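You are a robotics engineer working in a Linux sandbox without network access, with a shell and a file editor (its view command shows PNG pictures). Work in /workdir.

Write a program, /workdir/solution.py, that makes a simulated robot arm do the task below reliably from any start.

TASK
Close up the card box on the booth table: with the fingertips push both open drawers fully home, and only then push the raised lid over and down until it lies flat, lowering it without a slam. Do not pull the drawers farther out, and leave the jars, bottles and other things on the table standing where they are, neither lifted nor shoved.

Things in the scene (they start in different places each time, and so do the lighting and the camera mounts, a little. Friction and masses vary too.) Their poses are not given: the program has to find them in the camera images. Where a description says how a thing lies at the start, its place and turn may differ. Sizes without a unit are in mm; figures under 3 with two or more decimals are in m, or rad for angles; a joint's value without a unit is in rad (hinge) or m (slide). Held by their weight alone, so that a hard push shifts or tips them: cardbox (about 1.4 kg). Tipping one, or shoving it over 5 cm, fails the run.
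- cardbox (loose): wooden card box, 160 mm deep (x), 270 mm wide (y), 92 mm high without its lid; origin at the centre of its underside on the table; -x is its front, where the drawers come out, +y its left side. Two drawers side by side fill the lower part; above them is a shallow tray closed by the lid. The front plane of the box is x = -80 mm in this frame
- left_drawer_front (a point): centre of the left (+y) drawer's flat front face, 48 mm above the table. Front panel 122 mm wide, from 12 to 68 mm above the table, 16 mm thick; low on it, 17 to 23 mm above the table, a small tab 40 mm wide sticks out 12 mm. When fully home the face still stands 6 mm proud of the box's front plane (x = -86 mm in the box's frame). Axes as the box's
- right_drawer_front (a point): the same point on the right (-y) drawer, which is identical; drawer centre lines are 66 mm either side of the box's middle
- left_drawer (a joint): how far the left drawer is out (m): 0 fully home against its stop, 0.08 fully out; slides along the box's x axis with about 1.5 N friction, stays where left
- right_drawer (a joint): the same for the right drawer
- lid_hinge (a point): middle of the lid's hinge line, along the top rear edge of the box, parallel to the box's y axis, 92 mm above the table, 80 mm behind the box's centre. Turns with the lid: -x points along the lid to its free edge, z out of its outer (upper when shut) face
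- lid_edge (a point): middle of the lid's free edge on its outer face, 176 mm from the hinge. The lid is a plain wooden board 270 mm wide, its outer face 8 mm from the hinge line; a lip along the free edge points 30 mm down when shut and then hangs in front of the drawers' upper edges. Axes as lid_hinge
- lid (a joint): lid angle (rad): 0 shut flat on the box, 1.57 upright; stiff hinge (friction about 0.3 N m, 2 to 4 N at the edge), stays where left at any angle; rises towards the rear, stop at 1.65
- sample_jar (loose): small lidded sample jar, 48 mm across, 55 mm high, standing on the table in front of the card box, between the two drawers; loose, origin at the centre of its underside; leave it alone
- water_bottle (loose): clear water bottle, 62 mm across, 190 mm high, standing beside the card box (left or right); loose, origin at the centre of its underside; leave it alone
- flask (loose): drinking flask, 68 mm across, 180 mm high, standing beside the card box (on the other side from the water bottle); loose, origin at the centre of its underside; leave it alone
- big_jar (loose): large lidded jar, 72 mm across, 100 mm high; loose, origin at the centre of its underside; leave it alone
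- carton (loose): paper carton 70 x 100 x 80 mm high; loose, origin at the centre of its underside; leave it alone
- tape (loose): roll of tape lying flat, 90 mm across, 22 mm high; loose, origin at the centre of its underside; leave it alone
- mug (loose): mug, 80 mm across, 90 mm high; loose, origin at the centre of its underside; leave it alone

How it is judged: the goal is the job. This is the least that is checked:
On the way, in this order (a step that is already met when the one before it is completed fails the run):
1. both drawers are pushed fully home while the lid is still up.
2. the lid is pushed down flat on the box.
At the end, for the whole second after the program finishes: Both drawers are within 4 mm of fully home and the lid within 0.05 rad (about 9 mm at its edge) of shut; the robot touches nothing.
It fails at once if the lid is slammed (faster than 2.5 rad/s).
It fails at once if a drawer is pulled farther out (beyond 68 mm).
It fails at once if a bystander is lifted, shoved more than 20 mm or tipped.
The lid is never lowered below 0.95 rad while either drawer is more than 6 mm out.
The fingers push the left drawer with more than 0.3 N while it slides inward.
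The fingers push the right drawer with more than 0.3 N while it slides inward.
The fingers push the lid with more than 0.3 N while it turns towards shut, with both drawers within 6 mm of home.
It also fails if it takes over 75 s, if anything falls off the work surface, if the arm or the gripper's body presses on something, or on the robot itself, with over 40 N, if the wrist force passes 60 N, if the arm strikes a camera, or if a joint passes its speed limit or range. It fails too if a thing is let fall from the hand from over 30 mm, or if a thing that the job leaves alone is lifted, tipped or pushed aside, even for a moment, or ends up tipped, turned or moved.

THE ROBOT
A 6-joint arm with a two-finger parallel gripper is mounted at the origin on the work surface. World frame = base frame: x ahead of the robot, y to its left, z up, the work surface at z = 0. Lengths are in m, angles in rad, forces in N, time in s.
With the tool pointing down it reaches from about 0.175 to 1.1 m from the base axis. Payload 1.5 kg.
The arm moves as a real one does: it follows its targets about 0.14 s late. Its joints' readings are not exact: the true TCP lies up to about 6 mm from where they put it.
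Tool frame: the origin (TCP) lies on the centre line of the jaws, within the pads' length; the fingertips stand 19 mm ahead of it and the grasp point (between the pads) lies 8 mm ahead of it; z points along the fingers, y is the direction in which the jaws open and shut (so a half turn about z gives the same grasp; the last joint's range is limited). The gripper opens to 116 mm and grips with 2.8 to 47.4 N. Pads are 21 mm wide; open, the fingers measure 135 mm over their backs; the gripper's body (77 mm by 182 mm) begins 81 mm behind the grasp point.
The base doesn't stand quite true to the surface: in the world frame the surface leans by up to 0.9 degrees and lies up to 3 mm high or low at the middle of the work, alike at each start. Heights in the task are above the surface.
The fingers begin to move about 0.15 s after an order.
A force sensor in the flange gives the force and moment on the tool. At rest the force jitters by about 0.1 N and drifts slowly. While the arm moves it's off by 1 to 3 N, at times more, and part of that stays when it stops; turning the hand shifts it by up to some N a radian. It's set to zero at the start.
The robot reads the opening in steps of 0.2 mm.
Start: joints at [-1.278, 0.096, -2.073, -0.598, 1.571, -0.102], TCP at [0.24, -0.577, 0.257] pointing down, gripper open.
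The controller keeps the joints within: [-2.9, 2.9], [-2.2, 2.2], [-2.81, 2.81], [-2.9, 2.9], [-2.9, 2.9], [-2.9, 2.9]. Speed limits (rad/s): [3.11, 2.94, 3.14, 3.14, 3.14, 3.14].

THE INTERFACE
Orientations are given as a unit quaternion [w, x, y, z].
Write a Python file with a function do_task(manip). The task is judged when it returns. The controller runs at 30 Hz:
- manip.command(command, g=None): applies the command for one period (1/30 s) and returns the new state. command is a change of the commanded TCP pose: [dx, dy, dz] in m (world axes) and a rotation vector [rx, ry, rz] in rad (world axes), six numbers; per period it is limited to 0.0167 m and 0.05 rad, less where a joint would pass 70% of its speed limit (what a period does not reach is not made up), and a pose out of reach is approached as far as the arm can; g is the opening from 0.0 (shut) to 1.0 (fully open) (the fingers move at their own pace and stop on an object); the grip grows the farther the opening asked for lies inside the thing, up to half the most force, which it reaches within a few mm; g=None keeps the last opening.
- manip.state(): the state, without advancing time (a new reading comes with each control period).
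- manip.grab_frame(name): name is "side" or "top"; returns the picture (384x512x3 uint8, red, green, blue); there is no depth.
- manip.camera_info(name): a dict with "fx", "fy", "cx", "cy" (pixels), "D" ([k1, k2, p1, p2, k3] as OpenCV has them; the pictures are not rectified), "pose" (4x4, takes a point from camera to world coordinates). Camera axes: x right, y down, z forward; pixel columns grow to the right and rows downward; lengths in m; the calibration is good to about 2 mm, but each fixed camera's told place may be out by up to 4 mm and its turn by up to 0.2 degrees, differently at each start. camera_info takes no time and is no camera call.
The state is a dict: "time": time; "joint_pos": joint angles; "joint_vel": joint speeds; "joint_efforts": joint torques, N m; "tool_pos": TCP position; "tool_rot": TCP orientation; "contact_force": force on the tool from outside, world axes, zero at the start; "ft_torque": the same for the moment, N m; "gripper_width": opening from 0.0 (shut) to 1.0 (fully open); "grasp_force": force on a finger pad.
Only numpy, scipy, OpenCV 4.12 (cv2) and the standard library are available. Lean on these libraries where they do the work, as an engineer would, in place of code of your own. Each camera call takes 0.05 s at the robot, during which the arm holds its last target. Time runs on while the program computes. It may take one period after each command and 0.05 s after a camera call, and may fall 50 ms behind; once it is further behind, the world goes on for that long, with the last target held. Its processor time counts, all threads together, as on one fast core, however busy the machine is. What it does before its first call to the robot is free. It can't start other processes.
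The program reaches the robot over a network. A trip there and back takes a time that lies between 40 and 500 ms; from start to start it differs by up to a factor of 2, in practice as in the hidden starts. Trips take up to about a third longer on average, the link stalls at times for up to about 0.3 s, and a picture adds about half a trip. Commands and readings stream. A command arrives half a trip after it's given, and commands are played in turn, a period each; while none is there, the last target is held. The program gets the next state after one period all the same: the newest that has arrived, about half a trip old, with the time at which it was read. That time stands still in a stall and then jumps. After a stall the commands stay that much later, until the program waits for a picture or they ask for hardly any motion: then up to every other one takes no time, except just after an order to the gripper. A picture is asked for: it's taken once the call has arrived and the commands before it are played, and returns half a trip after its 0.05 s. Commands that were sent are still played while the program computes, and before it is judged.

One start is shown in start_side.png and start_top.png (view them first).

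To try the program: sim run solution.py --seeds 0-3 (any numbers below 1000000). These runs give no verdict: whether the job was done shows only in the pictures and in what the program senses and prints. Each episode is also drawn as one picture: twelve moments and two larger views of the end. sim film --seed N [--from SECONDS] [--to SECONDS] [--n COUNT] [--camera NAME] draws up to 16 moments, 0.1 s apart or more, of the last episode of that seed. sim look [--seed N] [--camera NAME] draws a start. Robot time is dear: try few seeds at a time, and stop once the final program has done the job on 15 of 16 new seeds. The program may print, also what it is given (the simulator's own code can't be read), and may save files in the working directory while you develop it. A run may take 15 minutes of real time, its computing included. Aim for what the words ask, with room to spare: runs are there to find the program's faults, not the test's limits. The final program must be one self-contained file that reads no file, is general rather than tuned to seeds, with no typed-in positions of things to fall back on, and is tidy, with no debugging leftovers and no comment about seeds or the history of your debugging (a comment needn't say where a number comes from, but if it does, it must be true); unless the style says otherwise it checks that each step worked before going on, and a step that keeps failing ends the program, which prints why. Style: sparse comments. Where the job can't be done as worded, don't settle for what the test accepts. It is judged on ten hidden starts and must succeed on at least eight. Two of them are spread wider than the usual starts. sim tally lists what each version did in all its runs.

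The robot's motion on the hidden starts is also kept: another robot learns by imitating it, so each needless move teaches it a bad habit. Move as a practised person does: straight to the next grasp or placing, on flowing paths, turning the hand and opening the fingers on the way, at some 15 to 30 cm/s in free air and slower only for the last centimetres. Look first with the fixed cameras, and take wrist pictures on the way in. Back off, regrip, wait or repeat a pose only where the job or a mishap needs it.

View /workdir/start_side.png

View /workdir/start_top.png

```bash
cd /workdir; ls -la; sim --help; sim run --help; sim look --help; sim film --help; nproc; python -V
```

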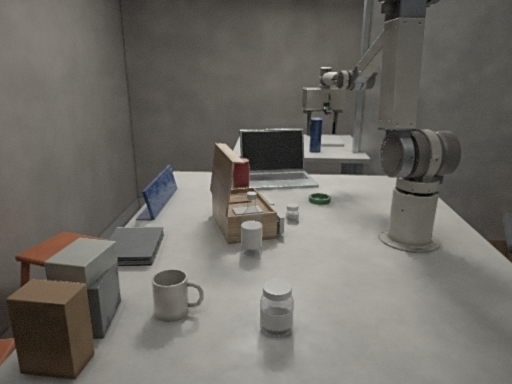

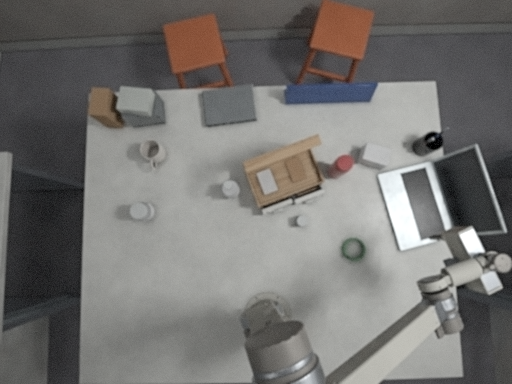

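```text
total 516
drwxr-xr-x  3 agent agent   4096 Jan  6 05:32 .
drwxr-xr-x 23 root  root    4096 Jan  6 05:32 ..
drwxr-xr-x  2 agent agent   4096 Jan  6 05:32 pics
-rw-r--r--  1 agent agent 235723 Jan  1  1970 start_side.png
-rw-r--r--  1 agent agent 274454 Jan  1  1970 start_top.png
usage: sim [-h] {run,look,film,tally} ...

positional arguments:
  {run,look,film,tally}

options:
  -h, --help            show this help message and exit
usage: sim run [-h] [--seeds SEEDS] [--film] program

positional arguments:
  program

options:
  -h, --help     show this help message and exit
  --seeds SEEDS
  --film
usage: sim look [-h] [--seed SEED] [--camera CAMERA]

options:
  -h, --help       show this help message and exit
  --seed SEED
  --camera CAMERA
usage: sim film [-h] [--seed SEED] [--from START] [--to STOP] [--n N]
                [--camera CAMERA]

options:
  -h, --help       show this help message and exit
  --seed SEED
  --from START
  --to STOP
  --n N
  --camera CAMERA
4
Python 3.13.15
```

```bash
cd /workdir; for s in 0 1 2; do sim look --seed $s; done; ls pics; sim tally; python -c "
import cv2
a=cv2.imread('start_side.png')[120:280,170:340];b=cv2.imread('start_top.png')[100:260,200:370]
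cv2.imwrite('z.png',cv2.resize(cv2.hconcat([a,b]),None,fx=5,fy=5,interpolation=cv2.INTER_CUBIC))"
```

View /workdir/z.png

```text
picture: /workdir/pics/look_1.png
picture: /workdir/pics/look_2.png
picture: /workdir/pics/look_3.png
look_1.png
look_2.png
look_3.png
no runs yet
```

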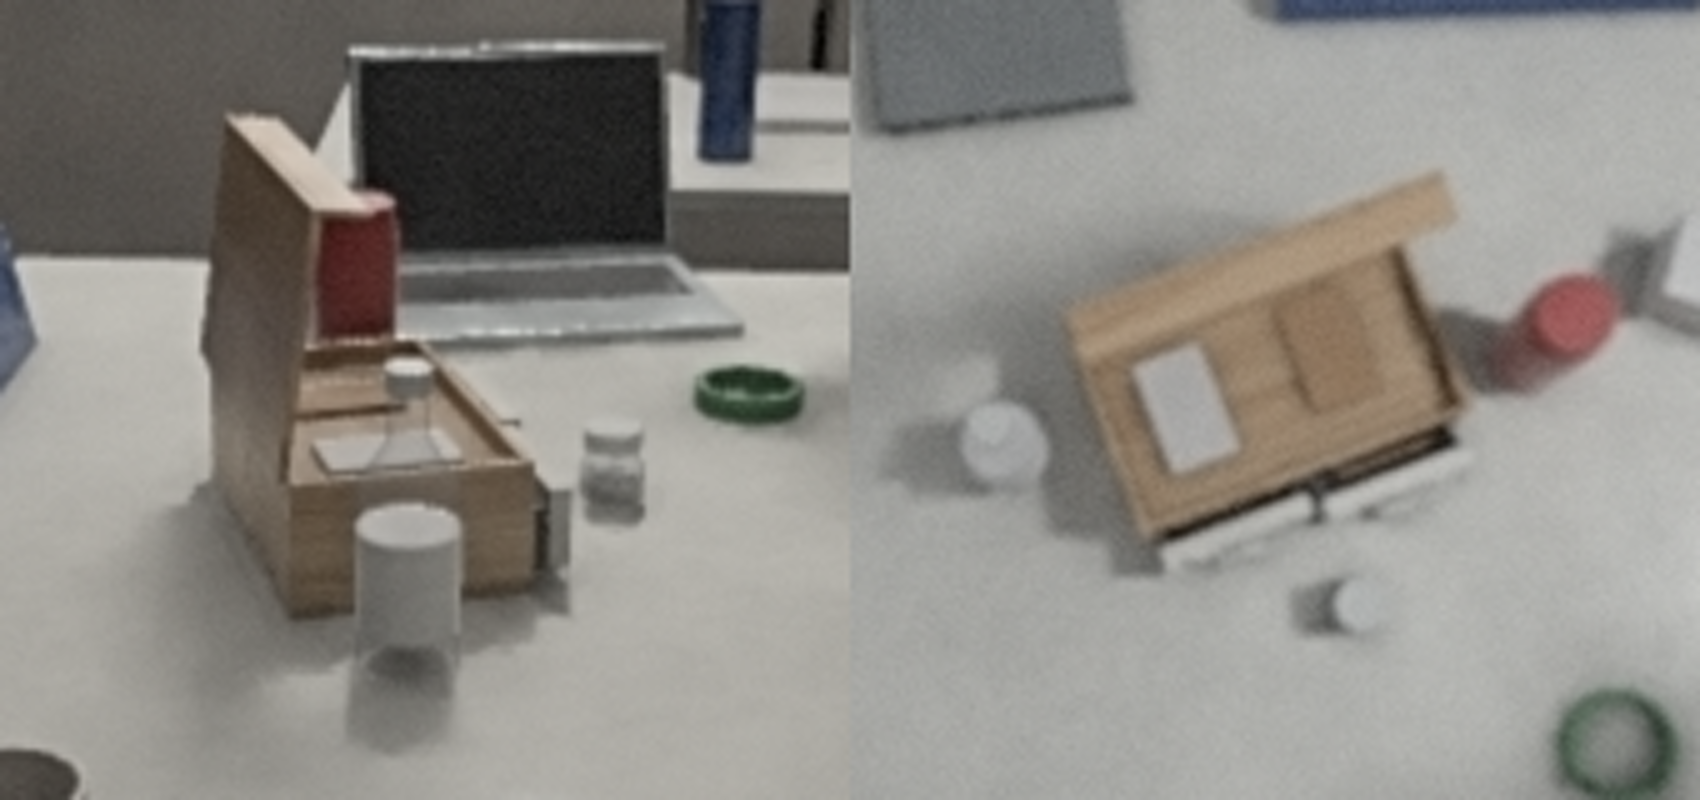

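View /workdir/pics/look_1.png

View /workdir/pics/look_2.png

View /workdir/pics/look_3.png

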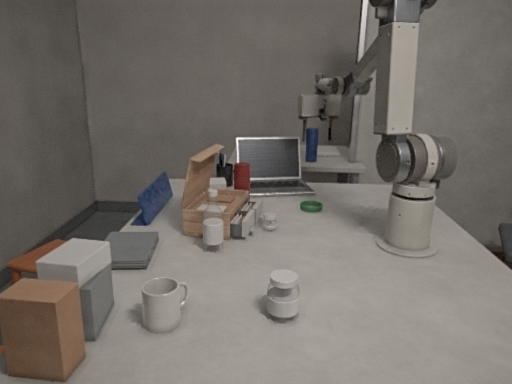

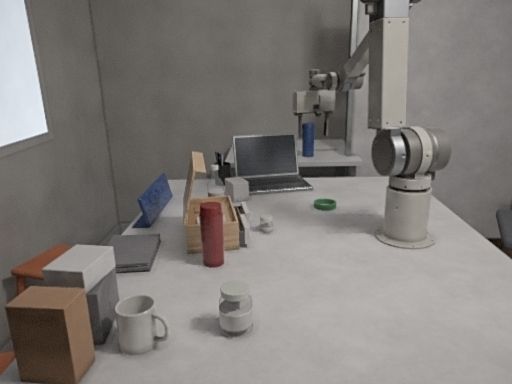

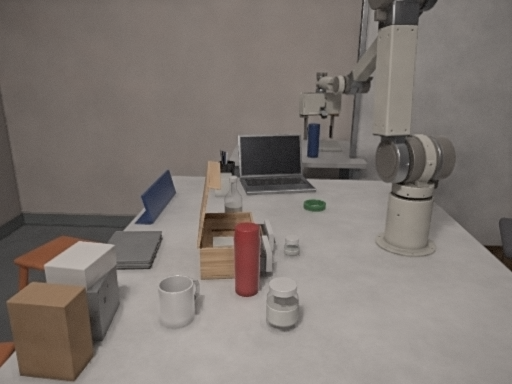

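```bash
cd /workdir; mkdir -p data; cat > cap.py <<'E'
import numpy as np, pickle, os, time
def do_task(m):
    d={'state':m.state()}
    for n in ('top','side'):
        d[n]=m.grab_frame(n); d[n+'_info']=m.camera_info(n)
    print(m.state())
    print(d['top_info'],d['side_info'])
    pickle.dump(d,open('/workdir/data/c%d.pkl'%time.time_ns(),'wb'))
E
time sim run cap.py --seeds 0-0; ls data pics
```

```text
seed 0: ran (1.69 s)
  peaks (forces smoothed over 0.04 s; joint_speed as a share of its limit): {'wrist_N': 0.02, 'joint_speed': 0.0}
  printed:
    {'time': 0.3417, 'joint_pos': array([-1.27851225,  0.09600826, -2.07382636, -0.59747151,  1.57079733,
           -0.10250455]), 'joint_vel': array([ 0.00055368,  0.00016278,  0.00070839, -0.00086314,  0.00059366,
            0.00030049]), 'joint_efforts': array([-1.19116069e-01, -2.03908352e+01,  1.63560341e+01, -2.35897922e+00,
           -4.65970100e-03,  1.39336098e-02]), 'tool_pos': array([ 0.24022392, -0.57650889,  0.25668989]), 'tool_rot': array([-4.99350963e-04,  8.32049347e-01, -5.54701063e-01, -6.03614663e-04]), 'contact_force': array([-0.08346354,  0.08130376,  0.14029381]), 'ft_torque': array([ 0.00104485, -0.00144148,  0.00230542]), 'grasp_force': 0.0, 'gripper_width': 0.9992932253059819}
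    {'fx': 327.0733796426245, 'fy': 327.0733796426245, 'cx': 254.3034084605342, 'cy': 193.507049388856, 'D': array([-0.02873152,  0.        ,  0.        ,  0.        ,  0.        ]), 'pose': array([[-0.00590213, -0.98999689,  0.14096569,  0.32443098],
           [-0.99996056,  0.00677868,  0.00573877,  0.00880405],
           [-0.00663693, -0.14092626, -0.98999785,  1.30172311],
           [ 0.        ,  0.        ,  0.        ,  1.        ]])} {'fx': 418.93225516974763, 'fy': 418.93225516974763, 'cx': 253.56480618891123, 'cy': 191.30337175692983, 'D': array([0.03651358, 0.        , 0.        , 0.        , 0.        ]), 'pose': array([[-0.99869576, -0.03046543,  0.04097108,  0.43525973],
           [-0.04811814,  0.29331781, -0.95480328,  1.26116675],
           [ 0.01707094, -0.95552944, -0.29440119,  0.55427377],
           [ 0.        ,  0.        ,  0.        ,  1.        ]])}
1 run
data:
c1799213612845604159.pkl

pics:
look_1.png
look_2.png
look_3.png

real	0m2.806s
user	0m0.031s
sys	0m0.015s
```

```bash
cd /workdir; sed -i '/print/d' cap.py; sim run cap.py --seeds 1-23 | tail -3; ls pics; python -c "
import cv2,pickle,glob,numpy as np
D=[pickle.load(open(f,'rb')) for f in sorted(glob.glob('data/c*.pkl'))]
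print(len(D))
T=[cv2.resize(d['top'][70:290,150:400,::-1],None,fx=1.3,fy=1.3) for d in D]
cv2.imwrite('z.png',cv2.vconcat([cv2.hconcat(T[i:i+6]) for i in range(0,24,6)]))
T=[cv2.resize(d['side'][120:310,140:340,::-1],None,fx=1.6,fy=1.6) for d in D]
cv2.imwrite('z2.png',cv2.vconcat([cv2.hconcat(T[i:i+6]) for i in range(0,24,6)]))"
```

View /workdir/z.png

View /workdir/z2.png

```text
seed 23: ran (1.73 s)
  peaks (forces smoothed over 0.04 s; joint_speed as a share of its limit): {'wrist_N': 0.02, 'joint_speed': 0.0}
23 run
look_1.png
look_2.png
look_3.png
24
```

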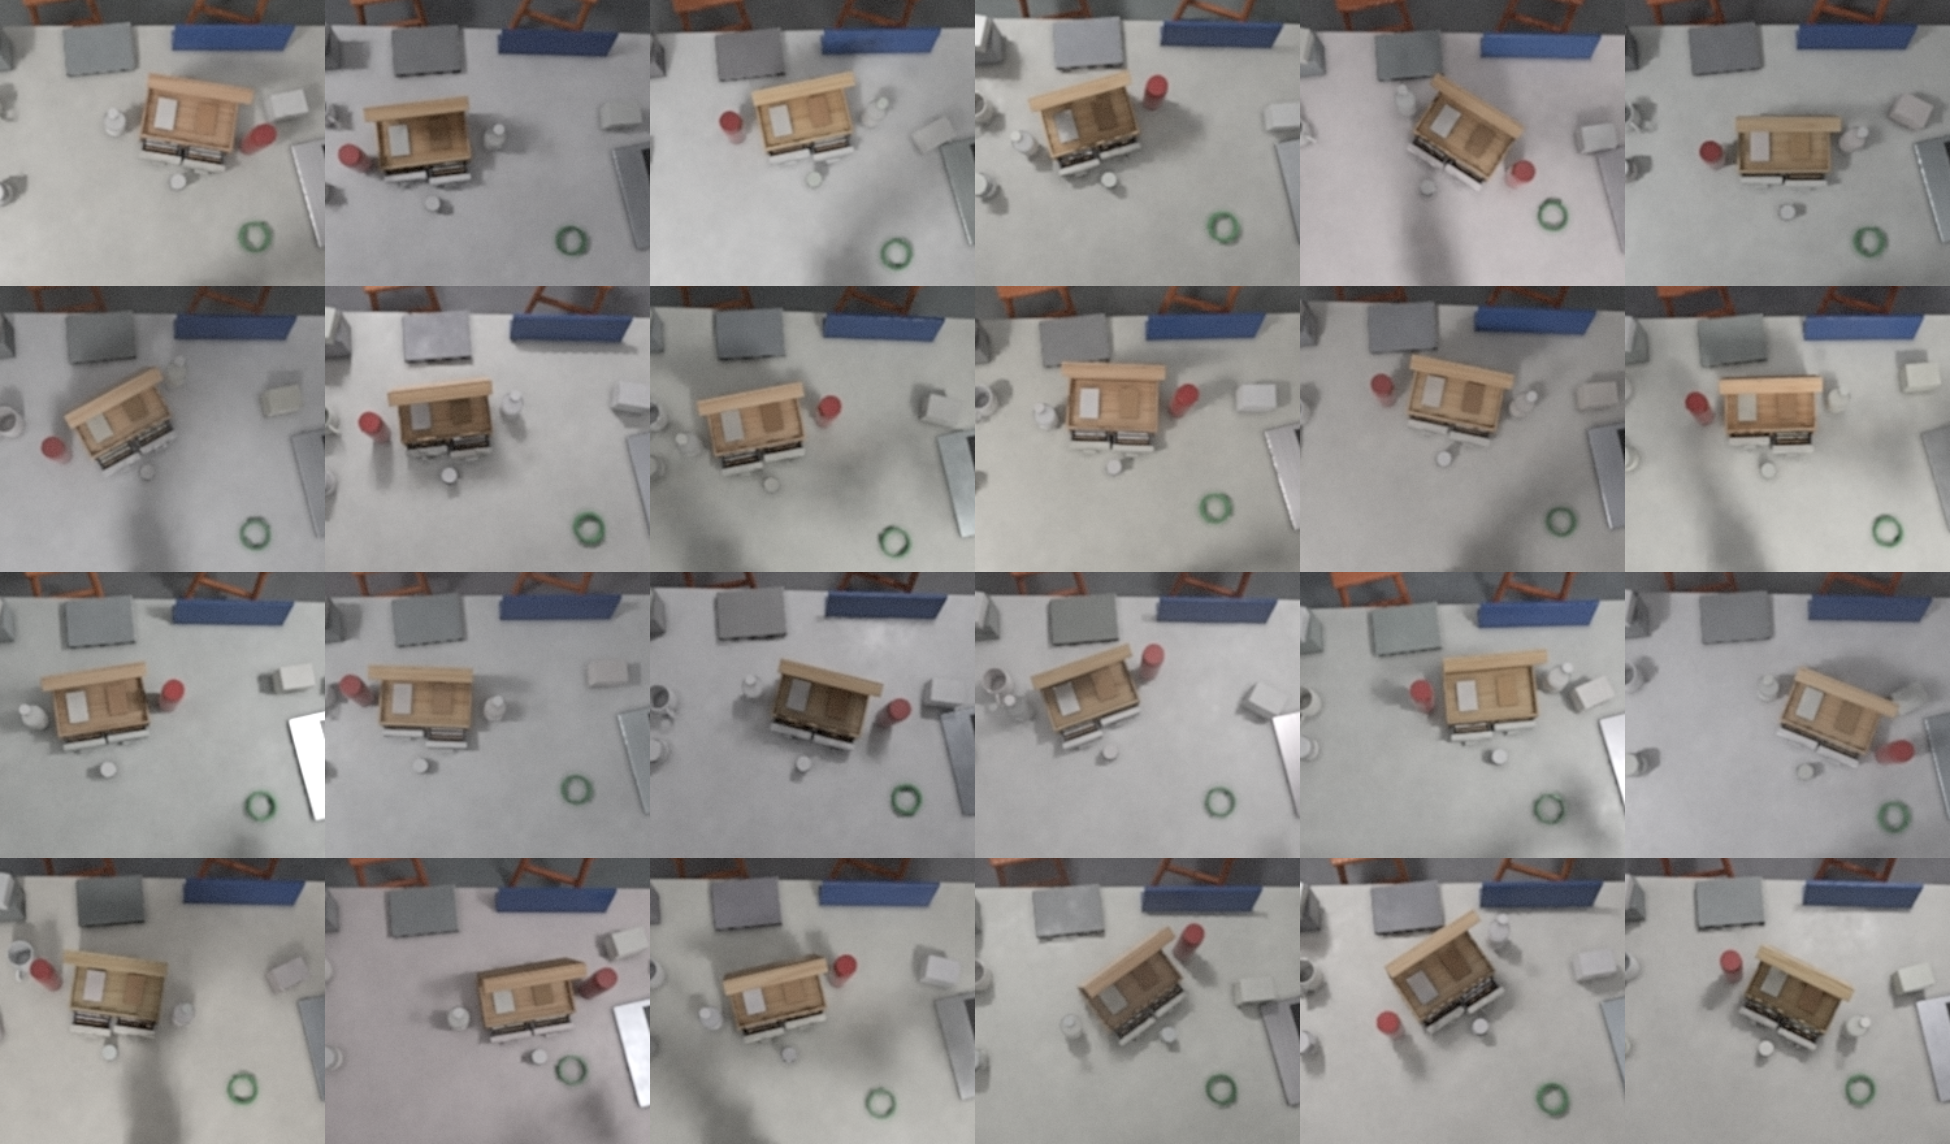

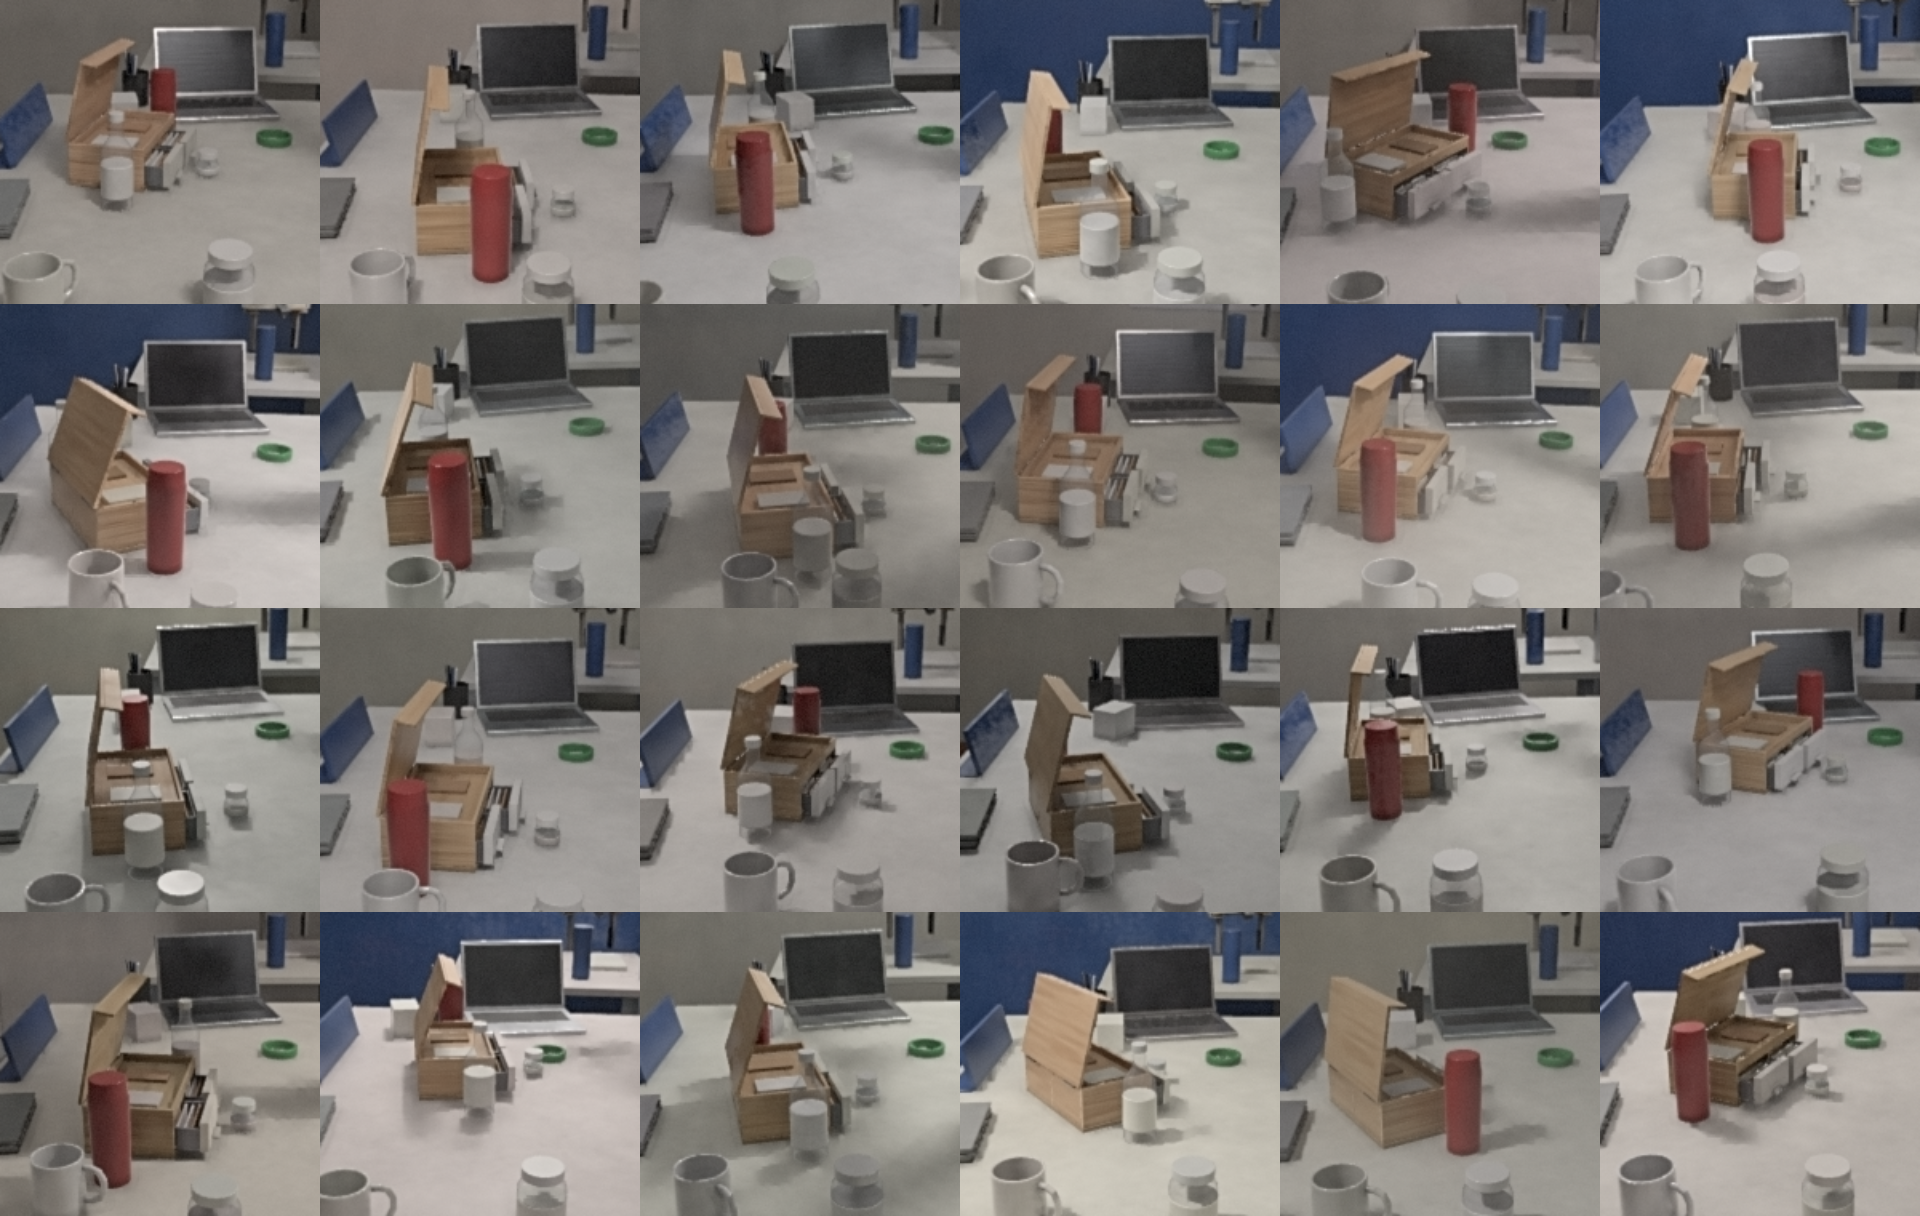

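```bash
cd /workdir; cat > t1.py <<'E'
import cv2,pickle,glob,numpy as np
D=[pickle.load(open(f,'rb')) for f in sorted(glob.glob('data/c*.pkl'))]
rows=[]
for k in (4,14,19,21):
    r=[]
    for n,(a,b,c,e) in (('top',(100,250,200,370)),('side',(130,280,160,330))):
        im=D[k][n].astype(np.float32)
        tab=np.median(im[220:300,150:350].reshape(-1,3),0) if n=='top' else np.median(im[270:380,300:480].reshape(-1,3),0)
        f=im/tab; s=f.sum(2)+.1
        w=(f[...,0]-f[...,2])/s; g=(f[...,0]-2*f[...,1]+f[...,2])/s
        r+=[D[k][n][a:b,c:e,::-1],cv2.cvtColor(np.clip(w[a:b,c:e]*900+30,0,255).astype(np.uint8),cv2.COLOR_GRAY2BGR)]
        m=w>.1
        print(k,n,tab,np.percentile(w[a:b,c:e][m[a:b,c:e]],[10,50,90]).round(2),np.percentile(g[a:b,c:e][m[a:b,c:e]],[5,25,50,75,95]).round(2))
    rows.append(cv2.hconcat(r))
cv2.imwrite('z.png',cv2.resize(cv2.vconcat(rows),None,fx=2.8,fy=2.8,interpolation=cv2.INTER_NEAREST))
a=D[2]['side'][40:160,270:390,::-1];b=D[2]['top'][200:320,392:512,::-1]
cv2.imwrite('z2.png',cv2.resize(cv2.hconcat([a,b]),None,fx=7,fy=7,interpolation=cv2.INTER_CUBIC))
E
python t1.py
```

View /workdir/z.png

View /workdir/z2.png

```text
4 top [187. 182. 183.] [0.11 0.12 0.15] [-0.01 -0.01 -0.01 -0.    0.16]
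4 side [169. 161. 159.] [0.11 0.13 0.18] [-0.    0.    0.01  0.01  0.18]
14 top [149. 148. 150.] [0.1  0.12 0.17] [-0.01 -0.01 -0.01  0.    0.15]
14 side [148. 144. 140.] [0.11 0.13 0.22] [-0.01 -0.    0.    0.02  0.23]
19 top [154. 148. 149.] [0.1  0.11 0.14] [-0.01 -0.01 -0.01 -0.    0.14]
19 side [170. 162. 157.] [0.11 0.12 0.23] [-0.   -0.    0.    0.09  0.22]
21 top [161. 160. 156.] [0.1  0.11 0.17] [0.01 0.01 0.02 0.03 0.2 ]
21 side [184. 180. 168.] [0.1  0.11 0.15] [0.   0.01 0.01 0.01 0.02]
```

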